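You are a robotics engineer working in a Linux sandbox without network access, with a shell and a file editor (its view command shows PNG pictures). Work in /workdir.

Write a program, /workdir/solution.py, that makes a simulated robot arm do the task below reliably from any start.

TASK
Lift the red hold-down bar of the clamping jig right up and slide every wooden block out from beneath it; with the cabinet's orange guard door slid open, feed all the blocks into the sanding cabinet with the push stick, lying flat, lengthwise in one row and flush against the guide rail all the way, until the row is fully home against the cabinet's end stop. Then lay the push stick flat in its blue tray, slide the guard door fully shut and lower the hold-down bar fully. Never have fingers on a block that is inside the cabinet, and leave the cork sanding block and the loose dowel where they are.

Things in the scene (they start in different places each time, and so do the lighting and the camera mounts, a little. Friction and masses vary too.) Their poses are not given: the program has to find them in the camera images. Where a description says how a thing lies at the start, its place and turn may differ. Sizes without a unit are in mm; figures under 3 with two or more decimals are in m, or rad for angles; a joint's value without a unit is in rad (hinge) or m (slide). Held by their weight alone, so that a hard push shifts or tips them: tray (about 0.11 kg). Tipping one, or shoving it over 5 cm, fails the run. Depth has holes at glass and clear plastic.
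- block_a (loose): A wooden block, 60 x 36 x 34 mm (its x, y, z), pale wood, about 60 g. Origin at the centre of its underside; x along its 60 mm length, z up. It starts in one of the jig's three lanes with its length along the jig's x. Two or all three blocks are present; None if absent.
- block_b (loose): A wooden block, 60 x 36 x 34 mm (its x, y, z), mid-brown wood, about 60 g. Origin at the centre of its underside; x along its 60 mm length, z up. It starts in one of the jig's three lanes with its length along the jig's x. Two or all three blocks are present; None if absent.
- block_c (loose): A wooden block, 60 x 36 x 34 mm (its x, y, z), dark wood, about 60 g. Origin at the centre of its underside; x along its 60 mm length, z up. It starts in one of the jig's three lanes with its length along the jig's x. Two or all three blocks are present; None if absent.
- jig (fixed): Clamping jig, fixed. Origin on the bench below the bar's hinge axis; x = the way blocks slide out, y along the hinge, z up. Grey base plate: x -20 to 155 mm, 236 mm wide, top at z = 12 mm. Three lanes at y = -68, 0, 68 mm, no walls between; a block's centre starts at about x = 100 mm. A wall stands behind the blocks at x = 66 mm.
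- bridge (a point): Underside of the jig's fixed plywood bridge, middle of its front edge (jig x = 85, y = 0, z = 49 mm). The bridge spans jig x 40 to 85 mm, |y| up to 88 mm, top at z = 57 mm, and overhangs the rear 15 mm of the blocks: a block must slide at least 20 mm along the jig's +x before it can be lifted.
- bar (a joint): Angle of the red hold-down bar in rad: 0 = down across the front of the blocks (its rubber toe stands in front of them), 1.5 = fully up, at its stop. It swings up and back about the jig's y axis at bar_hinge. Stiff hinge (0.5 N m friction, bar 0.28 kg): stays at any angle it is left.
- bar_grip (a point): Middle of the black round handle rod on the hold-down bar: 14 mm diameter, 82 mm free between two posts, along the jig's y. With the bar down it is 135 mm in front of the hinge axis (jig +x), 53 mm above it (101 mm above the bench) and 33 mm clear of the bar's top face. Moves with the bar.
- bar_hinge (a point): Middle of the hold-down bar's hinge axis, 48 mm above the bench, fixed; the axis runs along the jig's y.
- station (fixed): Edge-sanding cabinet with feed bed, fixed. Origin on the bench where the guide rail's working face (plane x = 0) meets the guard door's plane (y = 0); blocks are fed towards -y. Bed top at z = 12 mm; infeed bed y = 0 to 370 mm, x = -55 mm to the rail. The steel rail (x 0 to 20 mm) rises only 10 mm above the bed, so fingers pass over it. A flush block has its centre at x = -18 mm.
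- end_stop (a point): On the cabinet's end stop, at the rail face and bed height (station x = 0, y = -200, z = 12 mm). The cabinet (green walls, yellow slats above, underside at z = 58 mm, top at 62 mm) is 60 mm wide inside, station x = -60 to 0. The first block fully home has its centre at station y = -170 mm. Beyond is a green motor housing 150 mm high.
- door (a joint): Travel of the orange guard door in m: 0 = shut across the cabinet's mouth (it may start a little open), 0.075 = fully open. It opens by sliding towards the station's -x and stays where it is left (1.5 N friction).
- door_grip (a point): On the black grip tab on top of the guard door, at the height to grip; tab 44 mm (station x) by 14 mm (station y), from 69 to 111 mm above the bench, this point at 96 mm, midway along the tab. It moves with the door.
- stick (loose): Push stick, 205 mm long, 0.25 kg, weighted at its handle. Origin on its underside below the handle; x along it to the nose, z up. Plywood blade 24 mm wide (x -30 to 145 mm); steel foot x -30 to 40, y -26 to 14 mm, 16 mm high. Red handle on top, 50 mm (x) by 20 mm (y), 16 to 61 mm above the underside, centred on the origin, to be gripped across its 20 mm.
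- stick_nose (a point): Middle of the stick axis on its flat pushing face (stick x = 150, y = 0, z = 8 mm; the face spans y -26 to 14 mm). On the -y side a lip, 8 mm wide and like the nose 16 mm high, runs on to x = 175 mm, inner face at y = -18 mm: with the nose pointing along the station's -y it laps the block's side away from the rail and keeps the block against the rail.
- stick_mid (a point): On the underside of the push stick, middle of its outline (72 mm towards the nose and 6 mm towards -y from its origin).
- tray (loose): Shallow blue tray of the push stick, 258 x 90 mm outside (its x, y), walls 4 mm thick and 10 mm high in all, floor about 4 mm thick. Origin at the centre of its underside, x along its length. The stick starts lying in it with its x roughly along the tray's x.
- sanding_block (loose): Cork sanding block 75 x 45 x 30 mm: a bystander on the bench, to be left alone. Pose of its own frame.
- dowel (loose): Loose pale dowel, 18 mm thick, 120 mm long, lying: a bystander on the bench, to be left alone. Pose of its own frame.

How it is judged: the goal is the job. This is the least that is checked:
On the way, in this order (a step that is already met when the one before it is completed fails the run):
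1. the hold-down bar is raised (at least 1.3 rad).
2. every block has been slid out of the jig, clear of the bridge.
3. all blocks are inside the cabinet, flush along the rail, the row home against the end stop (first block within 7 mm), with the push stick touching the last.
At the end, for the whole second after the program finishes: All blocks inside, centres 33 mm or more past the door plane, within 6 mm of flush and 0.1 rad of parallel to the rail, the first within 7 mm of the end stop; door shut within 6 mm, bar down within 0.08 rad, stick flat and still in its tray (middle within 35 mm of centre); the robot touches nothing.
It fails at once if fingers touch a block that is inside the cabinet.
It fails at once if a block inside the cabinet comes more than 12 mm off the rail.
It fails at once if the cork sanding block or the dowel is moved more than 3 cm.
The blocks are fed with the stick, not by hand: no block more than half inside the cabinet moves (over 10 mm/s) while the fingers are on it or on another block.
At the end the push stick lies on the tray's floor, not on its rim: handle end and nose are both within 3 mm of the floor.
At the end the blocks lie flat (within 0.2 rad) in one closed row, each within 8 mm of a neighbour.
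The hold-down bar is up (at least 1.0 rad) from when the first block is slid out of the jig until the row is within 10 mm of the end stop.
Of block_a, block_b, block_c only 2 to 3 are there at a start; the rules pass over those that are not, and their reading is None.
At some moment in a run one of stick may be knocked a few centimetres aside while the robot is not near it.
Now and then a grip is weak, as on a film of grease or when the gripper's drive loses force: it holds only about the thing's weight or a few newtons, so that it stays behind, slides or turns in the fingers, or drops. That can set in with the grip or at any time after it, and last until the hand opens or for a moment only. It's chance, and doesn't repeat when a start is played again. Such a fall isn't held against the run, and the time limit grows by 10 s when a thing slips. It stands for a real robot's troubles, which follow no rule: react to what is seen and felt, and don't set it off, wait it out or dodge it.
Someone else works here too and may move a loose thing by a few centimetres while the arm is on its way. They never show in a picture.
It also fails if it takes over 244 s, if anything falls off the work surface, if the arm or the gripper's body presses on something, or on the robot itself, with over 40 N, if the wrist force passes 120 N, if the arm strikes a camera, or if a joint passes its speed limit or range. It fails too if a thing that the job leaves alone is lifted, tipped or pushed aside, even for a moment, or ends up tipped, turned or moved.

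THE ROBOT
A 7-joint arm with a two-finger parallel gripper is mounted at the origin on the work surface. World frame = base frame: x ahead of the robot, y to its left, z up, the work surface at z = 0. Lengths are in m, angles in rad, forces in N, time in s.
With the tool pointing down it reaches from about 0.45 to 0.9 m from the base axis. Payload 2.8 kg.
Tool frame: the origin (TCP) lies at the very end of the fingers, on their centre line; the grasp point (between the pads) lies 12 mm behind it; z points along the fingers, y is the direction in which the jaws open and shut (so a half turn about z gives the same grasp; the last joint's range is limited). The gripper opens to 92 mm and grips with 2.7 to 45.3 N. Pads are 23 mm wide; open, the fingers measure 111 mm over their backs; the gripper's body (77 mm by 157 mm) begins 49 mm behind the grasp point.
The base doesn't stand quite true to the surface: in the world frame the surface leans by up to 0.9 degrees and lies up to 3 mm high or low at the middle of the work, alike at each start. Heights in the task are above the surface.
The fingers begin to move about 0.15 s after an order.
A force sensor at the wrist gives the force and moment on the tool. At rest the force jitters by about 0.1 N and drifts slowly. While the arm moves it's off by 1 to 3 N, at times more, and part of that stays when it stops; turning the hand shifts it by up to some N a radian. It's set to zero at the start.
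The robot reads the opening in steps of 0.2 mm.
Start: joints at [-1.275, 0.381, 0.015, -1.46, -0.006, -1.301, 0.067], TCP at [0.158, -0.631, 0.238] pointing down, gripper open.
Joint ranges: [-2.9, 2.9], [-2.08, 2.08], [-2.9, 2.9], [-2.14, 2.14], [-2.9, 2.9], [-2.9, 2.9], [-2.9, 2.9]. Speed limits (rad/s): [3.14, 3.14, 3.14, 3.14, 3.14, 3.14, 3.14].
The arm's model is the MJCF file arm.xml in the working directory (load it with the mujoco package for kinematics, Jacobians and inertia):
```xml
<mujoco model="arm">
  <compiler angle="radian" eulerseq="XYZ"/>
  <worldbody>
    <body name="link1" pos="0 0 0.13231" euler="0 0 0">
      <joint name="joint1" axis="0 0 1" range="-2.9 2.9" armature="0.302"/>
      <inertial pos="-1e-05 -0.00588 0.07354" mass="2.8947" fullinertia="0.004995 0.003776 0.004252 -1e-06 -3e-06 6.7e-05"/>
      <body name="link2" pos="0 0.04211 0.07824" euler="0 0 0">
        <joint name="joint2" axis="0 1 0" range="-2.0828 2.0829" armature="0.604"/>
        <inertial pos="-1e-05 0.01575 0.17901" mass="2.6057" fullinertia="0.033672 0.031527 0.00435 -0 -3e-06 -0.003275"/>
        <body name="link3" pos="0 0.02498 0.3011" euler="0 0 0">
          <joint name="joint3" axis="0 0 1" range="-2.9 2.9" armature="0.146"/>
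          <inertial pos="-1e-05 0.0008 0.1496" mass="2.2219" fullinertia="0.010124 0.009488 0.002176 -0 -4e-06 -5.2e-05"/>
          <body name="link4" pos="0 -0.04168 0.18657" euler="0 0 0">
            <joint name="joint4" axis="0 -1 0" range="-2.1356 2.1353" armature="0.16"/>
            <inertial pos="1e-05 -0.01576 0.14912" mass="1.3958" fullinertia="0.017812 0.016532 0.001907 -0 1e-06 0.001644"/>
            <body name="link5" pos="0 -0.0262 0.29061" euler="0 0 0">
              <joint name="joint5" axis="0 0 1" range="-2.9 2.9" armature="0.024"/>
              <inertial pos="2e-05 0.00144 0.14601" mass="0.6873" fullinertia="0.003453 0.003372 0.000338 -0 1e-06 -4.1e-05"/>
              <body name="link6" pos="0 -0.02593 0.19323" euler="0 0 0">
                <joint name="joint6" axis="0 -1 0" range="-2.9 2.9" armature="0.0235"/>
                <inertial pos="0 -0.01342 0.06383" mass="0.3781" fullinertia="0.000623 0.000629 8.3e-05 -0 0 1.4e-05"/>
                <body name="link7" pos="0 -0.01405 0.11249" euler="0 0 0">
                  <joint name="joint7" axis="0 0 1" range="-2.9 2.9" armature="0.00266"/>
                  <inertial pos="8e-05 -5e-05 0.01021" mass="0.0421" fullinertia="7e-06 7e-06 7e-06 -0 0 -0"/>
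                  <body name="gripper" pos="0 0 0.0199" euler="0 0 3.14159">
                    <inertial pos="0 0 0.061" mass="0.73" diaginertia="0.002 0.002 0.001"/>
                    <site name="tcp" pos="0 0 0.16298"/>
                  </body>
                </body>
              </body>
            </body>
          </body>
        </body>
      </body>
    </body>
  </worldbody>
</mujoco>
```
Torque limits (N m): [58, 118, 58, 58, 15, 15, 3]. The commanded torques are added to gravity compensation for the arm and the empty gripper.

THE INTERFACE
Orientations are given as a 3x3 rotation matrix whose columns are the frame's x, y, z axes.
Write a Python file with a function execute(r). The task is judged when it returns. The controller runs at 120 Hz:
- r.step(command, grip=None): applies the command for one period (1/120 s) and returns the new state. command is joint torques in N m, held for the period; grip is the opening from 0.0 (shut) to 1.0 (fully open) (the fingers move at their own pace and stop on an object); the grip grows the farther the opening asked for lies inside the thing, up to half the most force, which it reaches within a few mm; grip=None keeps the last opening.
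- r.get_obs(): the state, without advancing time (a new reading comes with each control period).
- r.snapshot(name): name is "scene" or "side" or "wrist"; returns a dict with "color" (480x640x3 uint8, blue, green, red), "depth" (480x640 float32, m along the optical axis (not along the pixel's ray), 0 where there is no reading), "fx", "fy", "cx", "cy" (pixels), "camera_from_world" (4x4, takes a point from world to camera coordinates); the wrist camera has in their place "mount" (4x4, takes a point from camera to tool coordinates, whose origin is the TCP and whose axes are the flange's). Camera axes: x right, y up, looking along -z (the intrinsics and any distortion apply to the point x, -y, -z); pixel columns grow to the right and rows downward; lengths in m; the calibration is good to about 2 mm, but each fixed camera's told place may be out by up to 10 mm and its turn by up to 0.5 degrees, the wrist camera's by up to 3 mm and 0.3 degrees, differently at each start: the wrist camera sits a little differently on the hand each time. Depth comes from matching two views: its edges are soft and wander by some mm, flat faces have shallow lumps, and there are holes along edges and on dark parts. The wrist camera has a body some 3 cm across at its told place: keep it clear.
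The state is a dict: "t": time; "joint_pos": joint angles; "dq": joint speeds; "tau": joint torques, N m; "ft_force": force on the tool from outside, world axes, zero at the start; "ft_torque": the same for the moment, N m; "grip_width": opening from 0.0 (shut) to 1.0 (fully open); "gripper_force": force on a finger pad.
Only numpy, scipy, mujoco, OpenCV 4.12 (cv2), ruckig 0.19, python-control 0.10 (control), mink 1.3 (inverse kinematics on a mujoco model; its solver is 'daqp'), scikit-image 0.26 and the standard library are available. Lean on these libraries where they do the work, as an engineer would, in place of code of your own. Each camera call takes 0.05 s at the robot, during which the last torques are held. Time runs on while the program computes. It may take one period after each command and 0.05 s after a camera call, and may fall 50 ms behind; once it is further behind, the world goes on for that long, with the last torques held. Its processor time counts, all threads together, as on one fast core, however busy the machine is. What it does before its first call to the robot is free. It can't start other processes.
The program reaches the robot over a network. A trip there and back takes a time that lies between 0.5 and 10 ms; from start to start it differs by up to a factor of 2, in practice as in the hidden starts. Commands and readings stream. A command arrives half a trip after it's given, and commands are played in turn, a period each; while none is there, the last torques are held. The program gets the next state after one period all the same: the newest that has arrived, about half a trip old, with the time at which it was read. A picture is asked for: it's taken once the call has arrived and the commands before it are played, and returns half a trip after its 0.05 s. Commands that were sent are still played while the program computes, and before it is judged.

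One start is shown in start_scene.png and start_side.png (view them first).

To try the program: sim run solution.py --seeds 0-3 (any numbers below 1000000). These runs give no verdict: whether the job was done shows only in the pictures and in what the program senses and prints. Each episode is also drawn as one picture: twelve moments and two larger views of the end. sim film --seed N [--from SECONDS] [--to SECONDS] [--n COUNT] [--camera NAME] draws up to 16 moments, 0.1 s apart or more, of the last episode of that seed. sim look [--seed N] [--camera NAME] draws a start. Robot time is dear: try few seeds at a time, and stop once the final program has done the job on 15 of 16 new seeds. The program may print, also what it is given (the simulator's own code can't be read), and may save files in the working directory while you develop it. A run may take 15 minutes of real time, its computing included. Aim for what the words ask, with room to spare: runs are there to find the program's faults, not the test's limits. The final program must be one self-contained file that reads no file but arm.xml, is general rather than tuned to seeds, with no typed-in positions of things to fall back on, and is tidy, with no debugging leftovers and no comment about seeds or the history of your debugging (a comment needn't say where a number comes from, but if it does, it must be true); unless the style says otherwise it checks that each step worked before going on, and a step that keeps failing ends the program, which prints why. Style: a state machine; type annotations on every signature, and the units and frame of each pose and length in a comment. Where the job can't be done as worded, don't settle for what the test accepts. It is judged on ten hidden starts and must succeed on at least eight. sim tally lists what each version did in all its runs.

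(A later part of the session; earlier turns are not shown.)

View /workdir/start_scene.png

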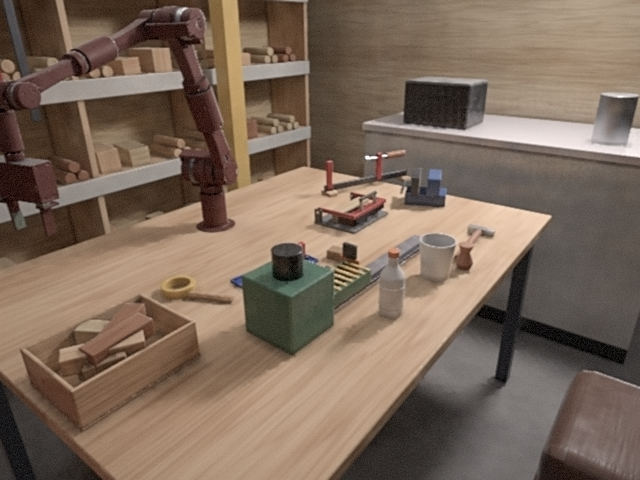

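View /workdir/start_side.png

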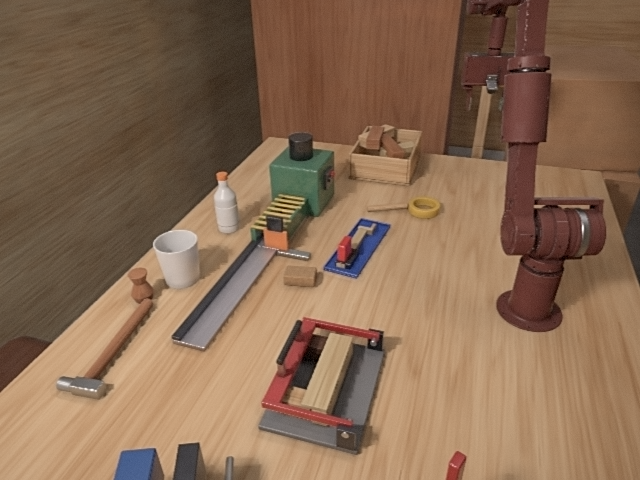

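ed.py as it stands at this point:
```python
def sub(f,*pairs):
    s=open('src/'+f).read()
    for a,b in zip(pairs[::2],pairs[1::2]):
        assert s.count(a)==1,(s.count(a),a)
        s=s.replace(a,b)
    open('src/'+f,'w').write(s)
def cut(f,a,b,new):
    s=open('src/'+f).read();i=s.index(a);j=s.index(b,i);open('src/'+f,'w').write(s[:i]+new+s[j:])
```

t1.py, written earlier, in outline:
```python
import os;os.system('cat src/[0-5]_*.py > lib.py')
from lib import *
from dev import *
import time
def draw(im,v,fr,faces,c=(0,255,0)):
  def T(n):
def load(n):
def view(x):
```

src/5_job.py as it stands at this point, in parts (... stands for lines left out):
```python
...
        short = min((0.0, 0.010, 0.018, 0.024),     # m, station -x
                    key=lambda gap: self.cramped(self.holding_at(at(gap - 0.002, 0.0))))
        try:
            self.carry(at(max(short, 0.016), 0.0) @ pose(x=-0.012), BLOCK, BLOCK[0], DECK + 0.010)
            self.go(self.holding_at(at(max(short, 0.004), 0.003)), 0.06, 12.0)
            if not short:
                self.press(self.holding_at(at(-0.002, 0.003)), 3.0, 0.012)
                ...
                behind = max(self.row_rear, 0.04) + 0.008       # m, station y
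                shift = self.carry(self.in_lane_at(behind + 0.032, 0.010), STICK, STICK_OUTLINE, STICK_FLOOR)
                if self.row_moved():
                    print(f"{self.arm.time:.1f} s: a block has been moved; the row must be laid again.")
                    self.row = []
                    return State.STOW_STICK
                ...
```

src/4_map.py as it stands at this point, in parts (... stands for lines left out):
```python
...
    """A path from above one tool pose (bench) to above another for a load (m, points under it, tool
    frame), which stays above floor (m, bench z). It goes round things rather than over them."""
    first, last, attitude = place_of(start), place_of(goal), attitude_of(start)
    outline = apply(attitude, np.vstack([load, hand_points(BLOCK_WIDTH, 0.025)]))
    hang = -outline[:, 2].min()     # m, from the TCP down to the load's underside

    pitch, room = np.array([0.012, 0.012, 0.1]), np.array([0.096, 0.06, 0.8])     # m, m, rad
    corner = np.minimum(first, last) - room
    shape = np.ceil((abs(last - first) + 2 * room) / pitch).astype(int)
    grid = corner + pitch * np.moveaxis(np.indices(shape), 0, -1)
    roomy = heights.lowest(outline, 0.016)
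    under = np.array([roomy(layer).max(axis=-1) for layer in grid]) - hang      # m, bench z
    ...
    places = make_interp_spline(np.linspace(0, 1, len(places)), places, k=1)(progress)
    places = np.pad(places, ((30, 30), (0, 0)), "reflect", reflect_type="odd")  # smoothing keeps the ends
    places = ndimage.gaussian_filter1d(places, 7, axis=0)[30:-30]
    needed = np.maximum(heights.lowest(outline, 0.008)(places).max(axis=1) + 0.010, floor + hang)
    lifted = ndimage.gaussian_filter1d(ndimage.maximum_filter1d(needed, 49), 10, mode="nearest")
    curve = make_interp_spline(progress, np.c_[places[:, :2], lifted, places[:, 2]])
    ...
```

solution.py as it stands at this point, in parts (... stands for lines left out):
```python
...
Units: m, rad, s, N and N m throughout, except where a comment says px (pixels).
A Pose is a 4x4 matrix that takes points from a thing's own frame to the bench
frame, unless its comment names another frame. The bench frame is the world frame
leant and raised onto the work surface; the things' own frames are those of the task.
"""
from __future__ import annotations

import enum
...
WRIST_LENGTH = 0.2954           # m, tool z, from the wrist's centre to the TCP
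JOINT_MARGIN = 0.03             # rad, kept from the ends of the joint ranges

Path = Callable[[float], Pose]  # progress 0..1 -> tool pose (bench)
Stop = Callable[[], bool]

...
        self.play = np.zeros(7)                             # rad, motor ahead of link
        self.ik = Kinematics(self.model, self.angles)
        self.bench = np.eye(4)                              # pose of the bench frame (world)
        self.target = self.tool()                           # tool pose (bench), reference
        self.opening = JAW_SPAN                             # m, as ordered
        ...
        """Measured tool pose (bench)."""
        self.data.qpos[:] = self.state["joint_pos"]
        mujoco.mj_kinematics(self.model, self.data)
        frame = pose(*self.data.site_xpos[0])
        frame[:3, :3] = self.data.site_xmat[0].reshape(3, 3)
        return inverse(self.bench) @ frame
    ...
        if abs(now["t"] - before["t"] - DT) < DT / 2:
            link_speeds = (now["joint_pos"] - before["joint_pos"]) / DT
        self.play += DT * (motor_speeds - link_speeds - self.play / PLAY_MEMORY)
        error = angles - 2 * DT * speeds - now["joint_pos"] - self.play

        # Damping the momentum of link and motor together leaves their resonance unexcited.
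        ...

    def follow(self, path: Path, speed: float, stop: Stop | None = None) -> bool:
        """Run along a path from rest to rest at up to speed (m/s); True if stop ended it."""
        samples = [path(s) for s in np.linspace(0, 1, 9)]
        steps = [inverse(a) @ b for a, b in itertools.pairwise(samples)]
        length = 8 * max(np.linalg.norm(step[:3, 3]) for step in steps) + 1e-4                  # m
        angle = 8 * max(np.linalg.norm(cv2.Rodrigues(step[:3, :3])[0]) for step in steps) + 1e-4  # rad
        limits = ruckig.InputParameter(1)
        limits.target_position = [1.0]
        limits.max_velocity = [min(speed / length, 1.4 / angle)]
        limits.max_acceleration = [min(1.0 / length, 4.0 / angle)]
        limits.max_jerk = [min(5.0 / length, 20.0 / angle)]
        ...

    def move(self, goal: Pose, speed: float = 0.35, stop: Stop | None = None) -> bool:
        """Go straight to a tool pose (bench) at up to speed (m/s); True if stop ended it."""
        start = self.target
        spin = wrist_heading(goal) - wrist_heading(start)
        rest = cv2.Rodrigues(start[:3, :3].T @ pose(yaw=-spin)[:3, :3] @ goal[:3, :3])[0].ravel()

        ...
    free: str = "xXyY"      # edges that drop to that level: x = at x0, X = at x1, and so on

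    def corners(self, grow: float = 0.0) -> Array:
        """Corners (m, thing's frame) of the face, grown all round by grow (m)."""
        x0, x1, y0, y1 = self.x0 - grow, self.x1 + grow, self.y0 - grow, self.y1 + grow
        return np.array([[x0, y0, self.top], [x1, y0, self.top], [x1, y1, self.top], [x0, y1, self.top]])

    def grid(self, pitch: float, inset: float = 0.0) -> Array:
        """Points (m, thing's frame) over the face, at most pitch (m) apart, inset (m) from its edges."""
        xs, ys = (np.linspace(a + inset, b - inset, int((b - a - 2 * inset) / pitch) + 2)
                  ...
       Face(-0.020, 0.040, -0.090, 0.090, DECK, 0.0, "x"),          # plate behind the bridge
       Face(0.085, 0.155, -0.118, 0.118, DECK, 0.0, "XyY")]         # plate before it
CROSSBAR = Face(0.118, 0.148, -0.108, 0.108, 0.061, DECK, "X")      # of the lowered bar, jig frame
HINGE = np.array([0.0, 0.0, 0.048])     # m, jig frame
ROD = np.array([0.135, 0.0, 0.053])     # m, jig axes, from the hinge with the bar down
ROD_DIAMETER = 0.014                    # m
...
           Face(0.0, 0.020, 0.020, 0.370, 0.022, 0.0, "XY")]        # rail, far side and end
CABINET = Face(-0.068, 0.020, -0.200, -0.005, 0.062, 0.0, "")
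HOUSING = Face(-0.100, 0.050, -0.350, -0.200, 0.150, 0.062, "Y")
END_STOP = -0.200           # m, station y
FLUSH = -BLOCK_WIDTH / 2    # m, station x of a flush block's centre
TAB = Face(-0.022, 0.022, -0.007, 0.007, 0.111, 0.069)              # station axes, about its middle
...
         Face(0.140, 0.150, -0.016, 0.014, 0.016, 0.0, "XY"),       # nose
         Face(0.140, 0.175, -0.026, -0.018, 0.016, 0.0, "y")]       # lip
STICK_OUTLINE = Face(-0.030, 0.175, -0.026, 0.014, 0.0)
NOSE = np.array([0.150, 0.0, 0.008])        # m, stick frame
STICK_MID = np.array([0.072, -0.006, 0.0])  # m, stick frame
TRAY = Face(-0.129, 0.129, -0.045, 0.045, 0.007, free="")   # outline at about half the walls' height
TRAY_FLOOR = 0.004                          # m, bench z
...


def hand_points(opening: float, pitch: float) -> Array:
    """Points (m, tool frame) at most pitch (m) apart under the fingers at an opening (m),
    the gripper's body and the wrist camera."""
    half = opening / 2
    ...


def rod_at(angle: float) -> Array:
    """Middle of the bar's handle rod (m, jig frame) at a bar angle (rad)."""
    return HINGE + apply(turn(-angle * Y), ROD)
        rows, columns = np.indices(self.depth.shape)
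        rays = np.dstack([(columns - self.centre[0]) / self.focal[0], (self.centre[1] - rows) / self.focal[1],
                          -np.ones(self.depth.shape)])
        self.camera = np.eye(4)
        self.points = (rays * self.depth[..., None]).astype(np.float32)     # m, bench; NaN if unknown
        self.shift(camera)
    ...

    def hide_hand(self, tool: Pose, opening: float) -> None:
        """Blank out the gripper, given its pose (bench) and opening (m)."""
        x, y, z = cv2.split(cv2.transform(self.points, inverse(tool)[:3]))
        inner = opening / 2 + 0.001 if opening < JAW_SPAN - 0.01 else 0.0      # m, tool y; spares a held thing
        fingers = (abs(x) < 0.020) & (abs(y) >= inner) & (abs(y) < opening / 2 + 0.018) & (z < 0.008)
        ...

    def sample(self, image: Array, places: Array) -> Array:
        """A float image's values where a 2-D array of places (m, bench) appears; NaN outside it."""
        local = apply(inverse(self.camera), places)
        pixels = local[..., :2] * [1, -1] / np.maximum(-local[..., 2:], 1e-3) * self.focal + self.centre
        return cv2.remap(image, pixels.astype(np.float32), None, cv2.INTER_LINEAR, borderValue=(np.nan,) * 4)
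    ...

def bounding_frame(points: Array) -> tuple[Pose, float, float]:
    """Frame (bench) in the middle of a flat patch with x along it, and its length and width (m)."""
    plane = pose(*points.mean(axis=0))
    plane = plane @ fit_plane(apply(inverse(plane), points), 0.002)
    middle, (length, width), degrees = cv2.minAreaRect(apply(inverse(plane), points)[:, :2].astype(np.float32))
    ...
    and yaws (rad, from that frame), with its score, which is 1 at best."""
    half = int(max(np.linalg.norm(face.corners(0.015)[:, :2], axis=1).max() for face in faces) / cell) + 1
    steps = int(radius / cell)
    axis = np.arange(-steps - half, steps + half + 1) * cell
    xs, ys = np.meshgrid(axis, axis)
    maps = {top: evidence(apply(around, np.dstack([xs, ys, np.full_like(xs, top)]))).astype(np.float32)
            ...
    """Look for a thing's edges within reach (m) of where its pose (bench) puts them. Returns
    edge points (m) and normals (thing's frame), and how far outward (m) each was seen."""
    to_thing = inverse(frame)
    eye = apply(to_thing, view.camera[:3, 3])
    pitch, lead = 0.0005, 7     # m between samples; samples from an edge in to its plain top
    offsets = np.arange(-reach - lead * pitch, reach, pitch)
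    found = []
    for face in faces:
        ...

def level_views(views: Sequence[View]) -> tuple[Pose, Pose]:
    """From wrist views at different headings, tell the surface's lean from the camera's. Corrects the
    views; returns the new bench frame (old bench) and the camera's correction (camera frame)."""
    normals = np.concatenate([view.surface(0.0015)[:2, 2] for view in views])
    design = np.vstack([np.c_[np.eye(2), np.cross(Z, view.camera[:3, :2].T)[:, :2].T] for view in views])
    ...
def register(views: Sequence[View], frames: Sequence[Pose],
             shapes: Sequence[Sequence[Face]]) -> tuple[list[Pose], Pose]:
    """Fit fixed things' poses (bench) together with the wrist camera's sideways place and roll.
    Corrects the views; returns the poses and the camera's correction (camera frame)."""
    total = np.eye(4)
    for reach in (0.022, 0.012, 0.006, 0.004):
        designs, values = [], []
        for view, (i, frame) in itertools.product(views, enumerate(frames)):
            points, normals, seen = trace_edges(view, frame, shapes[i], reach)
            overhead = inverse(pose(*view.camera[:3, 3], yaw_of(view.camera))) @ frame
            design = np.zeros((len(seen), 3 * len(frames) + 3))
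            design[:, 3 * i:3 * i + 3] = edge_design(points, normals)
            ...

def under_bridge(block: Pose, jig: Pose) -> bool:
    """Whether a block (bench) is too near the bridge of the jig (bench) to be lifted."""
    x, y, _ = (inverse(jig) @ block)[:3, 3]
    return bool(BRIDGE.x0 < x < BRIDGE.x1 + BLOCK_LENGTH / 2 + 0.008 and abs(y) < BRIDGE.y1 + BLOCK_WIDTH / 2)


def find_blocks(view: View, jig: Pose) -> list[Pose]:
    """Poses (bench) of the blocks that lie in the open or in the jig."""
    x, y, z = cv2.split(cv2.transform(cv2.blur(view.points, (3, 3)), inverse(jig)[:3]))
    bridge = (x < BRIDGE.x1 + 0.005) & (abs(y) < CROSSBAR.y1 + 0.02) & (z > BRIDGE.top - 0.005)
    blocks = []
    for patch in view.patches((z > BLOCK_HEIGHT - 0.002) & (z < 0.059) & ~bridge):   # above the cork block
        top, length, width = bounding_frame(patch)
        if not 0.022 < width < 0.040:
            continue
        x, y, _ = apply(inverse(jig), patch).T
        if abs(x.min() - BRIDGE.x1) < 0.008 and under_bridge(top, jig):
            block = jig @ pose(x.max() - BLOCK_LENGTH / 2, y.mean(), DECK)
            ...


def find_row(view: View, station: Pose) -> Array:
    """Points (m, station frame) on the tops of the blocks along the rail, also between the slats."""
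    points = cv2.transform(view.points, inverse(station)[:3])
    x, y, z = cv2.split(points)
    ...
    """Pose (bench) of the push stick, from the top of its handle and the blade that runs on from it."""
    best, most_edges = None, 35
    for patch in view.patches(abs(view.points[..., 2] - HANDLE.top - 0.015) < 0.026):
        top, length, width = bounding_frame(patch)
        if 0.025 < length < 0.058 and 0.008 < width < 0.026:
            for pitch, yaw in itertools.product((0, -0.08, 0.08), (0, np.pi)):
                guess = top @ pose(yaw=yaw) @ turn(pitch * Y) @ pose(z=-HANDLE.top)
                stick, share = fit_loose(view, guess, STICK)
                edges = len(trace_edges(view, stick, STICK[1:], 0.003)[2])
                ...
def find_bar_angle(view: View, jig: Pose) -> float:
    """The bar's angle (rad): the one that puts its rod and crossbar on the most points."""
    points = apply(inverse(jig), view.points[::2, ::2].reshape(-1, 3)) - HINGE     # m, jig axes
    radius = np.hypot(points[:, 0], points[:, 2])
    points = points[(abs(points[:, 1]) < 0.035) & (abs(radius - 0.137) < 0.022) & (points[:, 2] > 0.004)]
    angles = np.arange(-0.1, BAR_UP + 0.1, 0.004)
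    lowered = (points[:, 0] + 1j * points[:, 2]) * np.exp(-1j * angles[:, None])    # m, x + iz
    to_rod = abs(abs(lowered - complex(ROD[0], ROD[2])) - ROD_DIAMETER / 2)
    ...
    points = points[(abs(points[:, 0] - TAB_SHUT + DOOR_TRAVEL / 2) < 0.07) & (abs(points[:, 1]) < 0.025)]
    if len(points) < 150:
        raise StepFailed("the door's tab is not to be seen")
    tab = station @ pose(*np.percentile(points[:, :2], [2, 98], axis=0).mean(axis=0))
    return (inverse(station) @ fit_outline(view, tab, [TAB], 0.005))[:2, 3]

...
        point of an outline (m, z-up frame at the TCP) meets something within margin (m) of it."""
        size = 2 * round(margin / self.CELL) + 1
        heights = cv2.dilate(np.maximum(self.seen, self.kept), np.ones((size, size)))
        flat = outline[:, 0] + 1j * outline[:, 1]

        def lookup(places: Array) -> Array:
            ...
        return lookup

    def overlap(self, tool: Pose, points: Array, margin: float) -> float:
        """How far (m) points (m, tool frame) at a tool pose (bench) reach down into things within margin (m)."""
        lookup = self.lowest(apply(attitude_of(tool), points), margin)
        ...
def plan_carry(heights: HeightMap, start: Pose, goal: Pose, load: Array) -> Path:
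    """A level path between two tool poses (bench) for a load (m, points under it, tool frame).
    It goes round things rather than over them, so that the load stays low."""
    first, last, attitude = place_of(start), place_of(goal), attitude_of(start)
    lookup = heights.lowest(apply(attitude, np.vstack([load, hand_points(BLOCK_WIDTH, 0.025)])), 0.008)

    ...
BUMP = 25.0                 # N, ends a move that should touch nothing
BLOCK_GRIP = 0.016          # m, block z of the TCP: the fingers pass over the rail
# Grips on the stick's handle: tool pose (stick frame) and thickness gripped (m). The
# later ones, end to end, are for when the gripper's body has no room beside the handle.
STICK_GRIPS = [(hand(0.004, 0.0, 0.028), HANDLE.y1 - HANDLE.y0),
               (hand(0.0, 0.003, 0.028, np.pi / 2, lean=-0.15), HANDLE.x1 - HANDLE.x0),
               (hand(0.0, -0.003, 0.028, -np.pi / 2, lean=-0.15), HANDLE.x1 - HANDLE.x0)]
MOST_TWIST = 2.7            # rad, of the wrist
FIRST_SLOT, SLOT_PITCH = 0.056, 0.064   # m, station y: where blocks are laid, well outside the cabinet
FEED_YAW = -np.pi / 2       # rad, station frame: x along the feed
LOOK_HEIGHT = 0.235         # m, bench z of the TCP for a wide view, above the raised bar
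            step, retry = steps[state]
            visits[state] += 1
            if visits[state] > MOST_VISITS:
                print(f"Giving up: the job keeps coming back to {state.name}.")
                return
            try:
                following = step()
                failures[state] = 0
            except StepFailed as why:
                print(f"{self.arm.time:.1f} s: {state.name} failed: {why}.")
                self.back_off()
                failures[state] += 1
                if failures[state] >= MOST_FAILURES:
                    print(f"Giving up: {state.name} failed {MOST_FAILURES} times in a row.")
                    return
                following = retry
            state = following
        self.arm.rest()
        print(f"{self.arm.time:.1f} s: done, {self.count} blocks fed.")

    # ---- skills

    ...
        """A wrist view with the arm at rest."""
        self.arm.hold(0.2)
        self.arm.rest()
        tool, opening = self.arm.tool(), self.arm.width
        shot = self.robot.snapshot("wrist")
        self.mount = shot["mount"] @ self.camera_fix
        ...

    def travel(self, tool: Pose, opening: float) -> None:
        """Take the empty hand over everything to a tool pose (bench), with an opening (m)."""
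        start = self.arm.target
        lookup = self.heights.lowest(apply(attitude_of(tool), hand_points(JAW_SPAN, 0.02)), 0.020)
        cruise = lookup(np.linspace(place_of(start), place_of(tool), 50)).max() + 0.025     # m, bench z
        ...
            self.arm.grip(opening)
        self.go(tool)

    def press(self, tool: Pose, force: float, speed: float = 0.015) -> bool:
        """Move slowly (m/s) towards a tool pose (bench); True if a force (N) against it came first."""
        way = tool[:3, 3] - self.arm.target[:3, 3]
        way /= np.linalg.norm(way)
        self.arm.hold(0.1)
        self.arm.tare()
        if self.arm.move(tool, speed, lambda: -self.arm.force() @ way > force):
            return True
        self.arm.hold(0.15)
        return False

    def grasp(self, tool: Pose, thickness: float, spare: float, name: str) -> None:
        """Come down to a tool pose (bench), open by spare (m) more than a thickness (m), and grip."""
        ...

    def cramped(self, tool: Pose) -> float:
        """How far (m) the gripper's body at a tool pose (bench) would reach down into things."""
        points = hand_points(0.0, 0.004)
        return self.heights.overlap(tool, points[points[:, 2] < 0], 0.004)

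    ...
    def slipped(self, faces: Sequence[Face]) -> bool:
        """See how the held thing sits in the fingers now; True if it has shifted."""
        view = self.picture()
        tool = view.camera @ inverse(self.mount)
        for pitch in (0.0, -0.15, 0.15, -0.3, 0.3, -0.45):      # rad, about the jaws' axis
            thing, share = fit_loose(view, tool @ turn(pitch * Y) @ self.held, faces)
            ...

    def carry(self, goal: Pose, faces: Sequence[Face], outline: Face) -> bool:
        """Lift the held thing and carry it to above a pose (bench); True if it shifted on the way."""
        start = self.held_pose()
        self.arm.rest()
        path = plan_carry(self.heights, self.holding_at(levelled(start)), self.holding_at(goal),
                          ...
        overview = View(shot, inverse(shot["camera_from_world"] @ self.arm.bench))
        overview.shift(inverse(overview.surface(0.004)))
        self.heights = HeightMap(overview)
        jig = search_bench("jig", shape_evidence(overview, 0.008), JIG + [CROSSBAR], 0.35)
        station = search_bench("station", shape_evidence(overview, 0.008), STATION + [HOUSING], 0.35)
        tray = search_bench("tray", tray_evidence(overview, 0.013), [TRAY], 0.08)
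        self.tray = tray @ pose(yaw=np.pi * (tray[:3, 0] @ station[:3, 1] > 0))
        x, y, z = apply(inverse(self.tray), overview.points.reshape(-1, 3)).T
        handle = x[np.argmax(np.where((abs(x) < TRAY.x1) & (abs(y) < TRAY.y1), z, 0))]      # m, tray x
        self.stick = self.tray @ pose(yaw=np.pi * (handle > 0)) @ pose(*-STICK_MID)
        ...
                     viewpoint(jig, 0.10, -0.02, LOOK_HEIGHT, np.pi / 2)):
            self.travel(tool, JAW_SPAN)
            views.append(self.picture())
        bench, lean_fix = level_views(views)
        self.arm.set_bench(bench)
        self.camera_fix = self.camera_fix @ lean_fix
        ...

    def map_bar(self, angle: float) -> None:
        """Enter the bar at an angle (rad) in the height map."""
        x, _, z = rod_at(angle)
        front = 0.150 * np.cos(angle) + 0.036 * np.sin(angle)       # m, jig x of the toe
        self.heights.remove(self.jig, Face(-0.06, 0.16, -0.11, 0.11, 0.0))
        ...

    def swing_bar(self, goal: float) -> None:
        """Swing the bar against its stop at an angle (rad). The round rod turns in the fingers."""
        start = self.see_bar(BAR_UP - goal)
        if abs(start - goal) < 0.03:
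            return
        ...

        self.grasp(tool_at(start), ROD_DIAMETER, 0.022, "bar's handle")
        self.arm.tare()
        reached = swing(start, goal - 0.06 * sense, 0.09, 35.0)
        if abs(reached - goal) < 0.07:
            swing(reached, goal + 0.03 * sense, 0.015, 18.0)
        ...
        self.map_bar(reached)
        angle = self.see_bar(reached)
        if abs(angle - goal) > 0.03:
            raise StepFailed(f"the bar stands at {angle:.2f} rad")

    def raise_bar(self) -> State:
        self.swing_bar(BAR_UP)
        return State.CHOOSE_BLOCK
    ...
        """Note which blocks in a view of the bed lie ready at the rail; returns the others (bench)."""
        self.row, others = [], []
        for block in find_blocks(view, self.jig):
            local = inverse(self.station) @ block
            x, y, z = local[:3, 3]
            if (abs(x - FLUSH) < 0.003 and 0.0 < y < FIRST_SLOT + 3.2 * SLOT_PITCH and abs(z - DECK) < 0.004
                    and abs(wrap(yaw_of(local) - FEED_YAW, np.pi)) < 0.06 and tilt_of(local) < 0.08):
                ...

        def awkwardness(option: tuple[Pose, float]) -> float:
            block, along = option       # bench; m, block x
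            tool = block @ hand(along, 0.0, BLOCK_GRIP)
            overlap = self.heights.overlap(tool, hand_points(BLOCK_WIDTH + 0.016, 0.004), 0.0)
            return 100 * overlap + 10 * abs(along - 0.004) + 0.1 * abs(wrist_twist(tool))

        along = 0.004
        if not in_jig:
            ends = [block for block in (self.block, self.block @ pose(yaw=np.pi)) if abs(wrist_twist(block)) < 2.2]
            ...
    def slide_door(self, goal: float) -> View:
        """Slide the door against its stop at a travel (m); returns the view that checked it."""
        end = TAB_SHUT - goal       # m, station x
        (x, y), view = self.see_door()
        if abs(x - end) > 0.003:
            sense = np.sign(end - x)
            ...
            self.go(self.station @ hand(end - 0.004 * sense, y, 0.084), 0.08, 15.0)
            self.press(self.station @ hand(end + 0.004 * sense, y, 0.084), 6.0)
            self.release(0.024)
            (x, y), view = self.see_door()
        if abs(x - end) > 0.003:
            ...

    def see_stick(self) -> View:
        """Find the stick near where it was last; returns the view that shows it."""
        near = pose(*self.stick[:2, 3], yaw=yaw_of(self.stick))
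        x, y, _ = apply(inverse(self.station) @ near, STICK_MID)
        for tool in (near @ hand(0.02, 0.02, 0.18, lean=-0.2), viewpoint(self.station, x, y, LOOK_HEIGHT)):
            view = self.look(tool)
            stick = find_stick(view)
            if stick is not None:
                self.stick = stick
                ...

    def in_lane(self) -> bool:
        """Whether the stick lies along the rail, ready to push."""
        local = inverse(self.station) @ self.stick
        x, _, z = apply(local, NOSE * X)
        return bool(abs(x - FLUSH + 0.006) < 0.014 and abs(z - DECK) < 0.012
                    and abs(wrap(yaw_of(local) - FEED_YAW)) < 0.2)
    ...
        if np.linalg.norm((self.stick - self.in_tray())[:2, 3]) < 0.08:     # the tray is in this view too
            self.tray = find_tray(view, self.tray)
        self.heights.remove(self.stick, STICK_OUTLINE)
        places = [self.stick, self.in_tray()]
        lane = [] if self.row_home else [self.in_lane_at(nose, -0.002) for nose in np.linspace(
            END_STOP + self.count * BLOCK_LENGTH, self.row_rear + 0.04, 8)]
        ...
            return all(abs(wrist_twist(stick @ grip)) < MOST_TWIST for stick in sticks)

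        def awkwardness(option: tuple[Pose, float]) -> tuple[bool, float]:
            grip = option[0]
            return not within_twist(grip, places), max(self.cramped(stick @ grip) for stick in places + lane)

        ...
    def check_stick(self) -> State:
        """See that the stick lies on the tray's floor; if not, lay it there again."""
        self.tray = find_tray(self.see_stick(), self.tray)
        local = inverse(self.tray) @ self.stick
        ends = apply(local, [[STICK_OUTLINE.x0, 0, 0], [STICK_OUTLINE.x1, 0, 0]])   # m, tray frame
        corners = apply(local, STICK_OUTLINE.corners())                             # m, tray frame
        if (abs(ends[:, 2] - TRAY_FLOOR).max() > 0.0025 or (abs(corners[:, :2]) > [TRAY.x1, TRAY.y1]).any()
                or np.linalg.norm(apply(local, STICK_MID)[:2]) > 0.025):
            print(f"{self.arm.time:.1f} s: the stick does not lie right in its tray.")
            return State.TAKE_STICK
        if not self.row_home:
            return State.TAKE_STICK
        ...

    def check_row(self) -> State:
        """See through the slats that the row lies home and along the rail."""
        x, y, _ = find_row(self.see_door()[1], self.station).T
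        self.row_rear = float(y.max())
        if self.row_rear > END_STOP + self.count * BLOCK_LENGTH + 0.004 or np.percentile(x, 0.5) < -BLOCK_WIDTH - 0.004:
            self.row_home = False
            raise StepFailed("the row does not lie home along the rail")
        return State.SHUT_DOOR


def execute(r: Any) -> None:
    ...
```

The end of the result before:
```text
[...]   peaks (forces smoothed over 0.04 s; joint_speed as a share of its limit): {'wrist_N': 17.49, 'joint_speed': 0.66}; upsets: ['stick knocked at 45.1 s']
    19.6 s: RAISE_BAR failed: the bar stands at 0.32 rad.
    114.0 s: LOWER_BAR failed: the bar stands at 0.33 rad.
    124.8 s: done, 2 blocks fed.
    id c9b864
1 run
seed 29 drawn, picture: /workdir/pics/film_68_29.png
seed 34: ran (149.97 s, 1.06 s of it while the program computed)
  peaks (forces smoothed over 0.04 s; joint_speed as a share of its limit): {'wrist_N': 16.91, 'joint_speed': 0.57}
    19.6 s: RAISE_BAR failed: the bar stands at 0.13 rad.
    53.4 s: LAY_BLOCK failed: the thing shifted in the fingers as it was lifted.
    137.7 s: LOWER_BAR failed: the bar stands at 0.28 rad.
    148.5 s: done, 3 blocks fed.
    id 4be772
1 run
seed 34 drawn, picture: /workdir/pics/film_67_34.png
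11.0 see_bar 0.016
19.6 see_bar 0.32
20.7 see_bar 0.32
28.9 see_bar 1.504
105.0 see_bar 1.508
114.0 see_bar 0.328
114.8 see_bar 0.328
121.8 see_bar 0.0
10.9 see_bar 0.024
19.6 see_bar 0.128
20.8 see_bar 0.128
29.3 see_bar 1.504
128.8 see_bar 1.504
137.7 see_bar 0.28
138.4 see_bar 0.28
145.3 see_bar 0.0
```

```bash
cd /workdir; python - <<'E'
from ed import *
sub('1_arm.py',"1.4 / angle","1.25 / angle")
sub('0_head.py',"those of the task.\n","those of the task.\nIn `frame @ pose(...)` and `frame @ hand(...)` the numbers are in that frame.\n")
sub('5_job.py',"The\n# later ones, end to end, are for when the gripper's body has no room beside the handle.","The later\n# ones, end to end, are for when the gripper's body has no room at the tray or beside the rail.",
'''speed: float = 0.015) -> bool:
        """Move slowly (m/s) towards a tool pose (bench); True if a force (N) against it came first."""''','''speed: float = 0.015) -> None:
        """Move slowly (m/s) towards a tool pose (bench), but stop at a force (N) against it."""''',
'''        if self.arm.move(tool, speed, lambda: -self.arm.force() @ way > force):
            return True
        self.arm.hold(0.15)
        return False
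''','''        if not self.arm.move(tool, speed, lambda: -self.arm.force() @ way > force):
            self.arm.hold(0.15)
''',"        try:\n            self.carry(at(max(short, 0.016), 0.0) @ pose(x=-0.012)","        back = 0.012 if all(y < slot for y in self.row) else 0.0    # m, station y; clear of the block ahead\n        try:\n            self.carry(at(max(short, 0.016), 0.0) @ pose(x=-back)",
'''print(f"{self.arm.time:.1f} s: {state.name} failed: {why}.")''','''self.report(f"{state.name} failed: {why}")''',
'''print(f"Giving up: the job keeps coming back to {state.name}.")''','''self.report(f"giving up: the job keeps coming back to {state.name}")''',
'''print(f"Giving up: {state.name} failed {MOST_FAILURES} times in a row.")''','''self.report(f"giving up: {state.name} failed {MOST_FAILURES} times in a row")''',
'''print(f"{self.arm.time:.1f} s: done, {self.count} blocks fed.")
''','''self.report(f"done, {self.count} blocks fed")

    def report(self, text: str) -> None:
        print(f"{self.arm.time:.1f} s: {text}.")
''','''print(f"{self.arm.time:.1f} s: a block has been moved; the row must be laid again.")''','''self.report("a block has been moved; the row must be laid again")''',
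'''            raise StepFailed(f"the bar stands at {angle:.2f} rad")
''','''            raise StepFailed(f"the bar stands at {angle:.2f} rad")
        self.report(f"bar at {angle:.2f} rad")
''',''' mm open")
''',''' mm open")
        self.report(f"door at {1000 * (TAB_SHUT - x):.1f} mm")
''','''        if (abs(ends[:, 2] - TRAY_FLOOR).max() > 0.0025 or (abs(corners[:, :2]) > [TRAY.x1, TRAY.y1]).any()
                or np.linalg.norm(apply(local, STICK_MID)[:2]) > 0.025):
            raise StepFailed("the stick does not lie flat in its tray")
''','''        off_floor = abs(ends[:, 2] - TRAY_FLOOR).max()                              # m, tray z
        off_centre = np.linalg.norm(apply(local, STICK_MID)[:2])                    # m, tray x and y
        if off_floor > 0.0025 or off_centre > 0.025 or (abs(corners[:, :2]) > [TRAY.x1, TRAY.y1]).any():
            raise StepFailed("the stick does not lie flat in its tray")
        self.report(f"stick {1000 * off_centre:.1f} mm off the tray's centre, {1000 * off_floor:.1f} mm off its floor")
''','''        if self.row_rear > END_STOP + self.count * BLOCK_LENGTH + 0.004 or np.percentile(x, 0.5) < -BLOCK_WIDTH - 0.004:
''','''        slack = self.row_rear - END_STOP - self.count * BLOCK_LENGTH    # m, station y: all gaps together
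        off_rail = -BLOCK_WIDTH - np.percentile(x, 0.5)                 # m, station -x
        if slack > 0.004 or off_rail > 0.004:
''','''        return State.SHUT_DOOR
''','''        self.report(f"row {1000 * slack:.1f} mm from home, {1000 * off_rail:.1f} mm off the rail")
        return State.SHUT_DOOR
''')
def note(f,d):
    L=open('src/'+f).read().split('\n')
    for k,c in d.items():
        hit=[i for i,l in enumerate(L) if l.strip().startswith(k) and '#' not in l];assert hit,k
        for i in hit: L[i]+='    # '+c
    open('src/'+f,'w').write('\n'.join(L))
note('5_job.py',{'tool, opening = self':'bench; m','start = self.arm.target':'bench','way = tool':'bench axes','points = hand_points':'m, tool frame','tool = view.camera':'bench','start = self.held_pose':'bench',
'x, y, z = apply(inverse(self.tray)':'m, tray frame','bench, lean_fix':'old bench frame; camera frame','yaws = ':'rad, from the rough poses','x, _, z = rod_at':'m, jig frame','start = self.see_bar':'rad','outward =':'jig axes',
'local = inverse(self.station)':'station frame','local = inverse(self.tray)':'tray frame','x, y, z = local':'m, station frame','tool = block @':'bench','along = 0.004':'m, block x of the TCP','near = pose':'bench','x, y, _ = apply(inverse(self.station) @ near':'m, station frame',
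'x, _, z = apply(local':'m, station frame, under the nose','places = [self.stick':'bench, like the poses along the lane','grip = option':'stick frame','x, y, z = cv2.split':'m, station frame','lapped =':'m, station y','x, y, _ = find_row':'m, station frame','(x, y), view =':'m, station frame','stick = find_stick':'bench','reached = swing':'rad'})
sub('5_job.py',"        jig = search_bench(","        # Rough poses (bench).\n        jig = search_bench(")
note('4_map.py',{'flat = outline':'m, x + iy in that frame','first, last, attitude':'m, m, rad (bench)','grid = corner':'m, m, rad (bench)'})
sub('4_map.py',"    outline = apply(attitude","    # The outline is in m, in a z-up frame at the TCP.\n    outline = apply(attitude","    needed = np.maximum(","\n    # TCP heights (m, bench z) along the route.\n    needed = np.maximum(")
note('3_vision.py',{'self.camera = np.eye':'pose (bench)','x, y, z = cv2.split(cv2.transform(self.points':'m, tool frame','local = apply(inverse(self.camera)':'m, camera frame','plane = pose(*points':'bench','axis = np.arange':'m, in the frame searched around','eye = apply':"m, thing's frame",'halfway =':"m, thing's z",'offsets = np.arange':'m, outward','overhead =':'in a z-up frame at the camera','x, y, _ = (inverse(jig)':'m, jig frame','x, y, z = cv2.split(cv2.transform(cv2.blur':'m, jig frame','x, y, _ = apply(inverse(jig), patch':'m, jig frame','top, length, width':'bench; m; m','guess = top':'bench','radius = np.hypot':'m, from the hinge','angles = np.arange':'rad','tab = station @':'bench','total = np.eye':'camera frame'})
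note('1_arm.py',{'radius = np.hypot':'m, from the base axis','at_tcp =':'world','frame = pose(*self.data':'world','start = self.target':'bench','spin = wrist':'rad, about bench z','samples = [path':'bench','error = angles':'rad'})
E
cat src/[0-5]_*.py > solution.py; python -c "
import ast,re
s=open('solution.py').read();t=ast.parse(s)
for n in ast.walk(t):
    if isinstance(n,ast.FunctionDef):
        if n.returns is None or any(a.annotation is None and a.arg!='self' for a in n.args.args): print('unannot',n.name)
for w in set(re.findall(r'(?m)(?:def |^|import )([A-Za-z_]+)(?:\(| =|$)',s)):
    if len(re.findall(r'\b'+w+r'\b',s))<2: print('unused',w)
print(len(s.splitlines()),[i+1 for i,l in enumerate(s.splitlines()) if len(l)>120])"; sed -n 1,30p solution.py
cat > t7.py <<'E'
from t1 import *
np.set_printoptions(precision=0)
for n in (8,9,11,12,13,14,16,22,23,29,31,32,34,39,42):
    o=[]
    for x in load(n)['shots']:
        if x['name']=='wrist' and x['width']>.09:
            v=view(x)
            for p in v.patches(abs(v.points[...,2]-.03)<.006):
                f,l,w=bounding_frame(p)
                if .066<l<.08 and .039<w<.05: o.append((x['t'],*f[:2,3]*1e3))
    o=np.array(o);print(n,o[-1,0].round(),np.linalg.norm(o[:,1:]-o[0,1:],axis=1))
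E
python t7.py
```

```text
unused annotations
unused execute
1478 [607]
"""Feed the blocks of a clamping jig into a sanding cabinet with a push stick.

Units: m, rad, s, N and N m throughout, except where a comment says px (pixels).
A Pose is a 4x4 matrix that takes points from a thing's own frame to the bench
frame, unless its comment names another frame. The bench frame is the world frame
leant and raised onto the work surface; the things' own frames are those of the task.
In `frame @ pose(...)` and `frame @ hand(...)` the numbers are in that frame.
"""
from __future__ import annotations

import enum
import itertools
from collections import Counter, deque
from collections.abc import Callable, Iterator, Sequence
from dataclasses import dataclass
from typing import Any

import cv2
import mink
import mujoco
import numpy as np
import ruckig
from scipy import ndimage
from scipy.interpolate import make_interp_spline
from skimage.graph import route_through_array

Array = np.ndarray
Pose = np.ndarray
X, Y, Z = np.eye(3)

8 129.0 [0. 1. 1. 2. 3. 3. 3.]
9 119.0 [0. 3. 1. 1. 3. 1. 2. 1. 1. 1.]
11 131.0 [0. 3. 7. 2. 2. 2. 2. 5. 5. 4. 4. 3. 5.]
12 121.0 [0. 5. 2. 2. 2.]
13 108.0 [0. 2. 2. 2. 2. 2. 2. 1. 1.]
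14 101.0 [0. 4. 0. 1. 1. 2. 1. 1. 2.]
16 120.0 [0. 1. 2. 5. 2. 3. 3. 3. 4. 4. 3. 4. 2.]
22 118.0 [0. 1. 4. 2. 2. 1. 2. 1.]
23 109.0 [0. 4. 4. 1. 2. 1. 2. 1. 1. 3. 3. 3.]
29 46.0 [0. 5. 3. 1. 0.]
31 124.0 [0. 3. 3. 3. 3. 3. 3. 4. 4. 3.]
32 65.0 [0. 0.]
34 126.0 [0. 4. 4. 4. 4. 4.]
39 66.0 [0. 1. 2. 2. 2. 2.]
42 137.0 [0. 3. 1. 1. 1. 1. 1. 1.]
```

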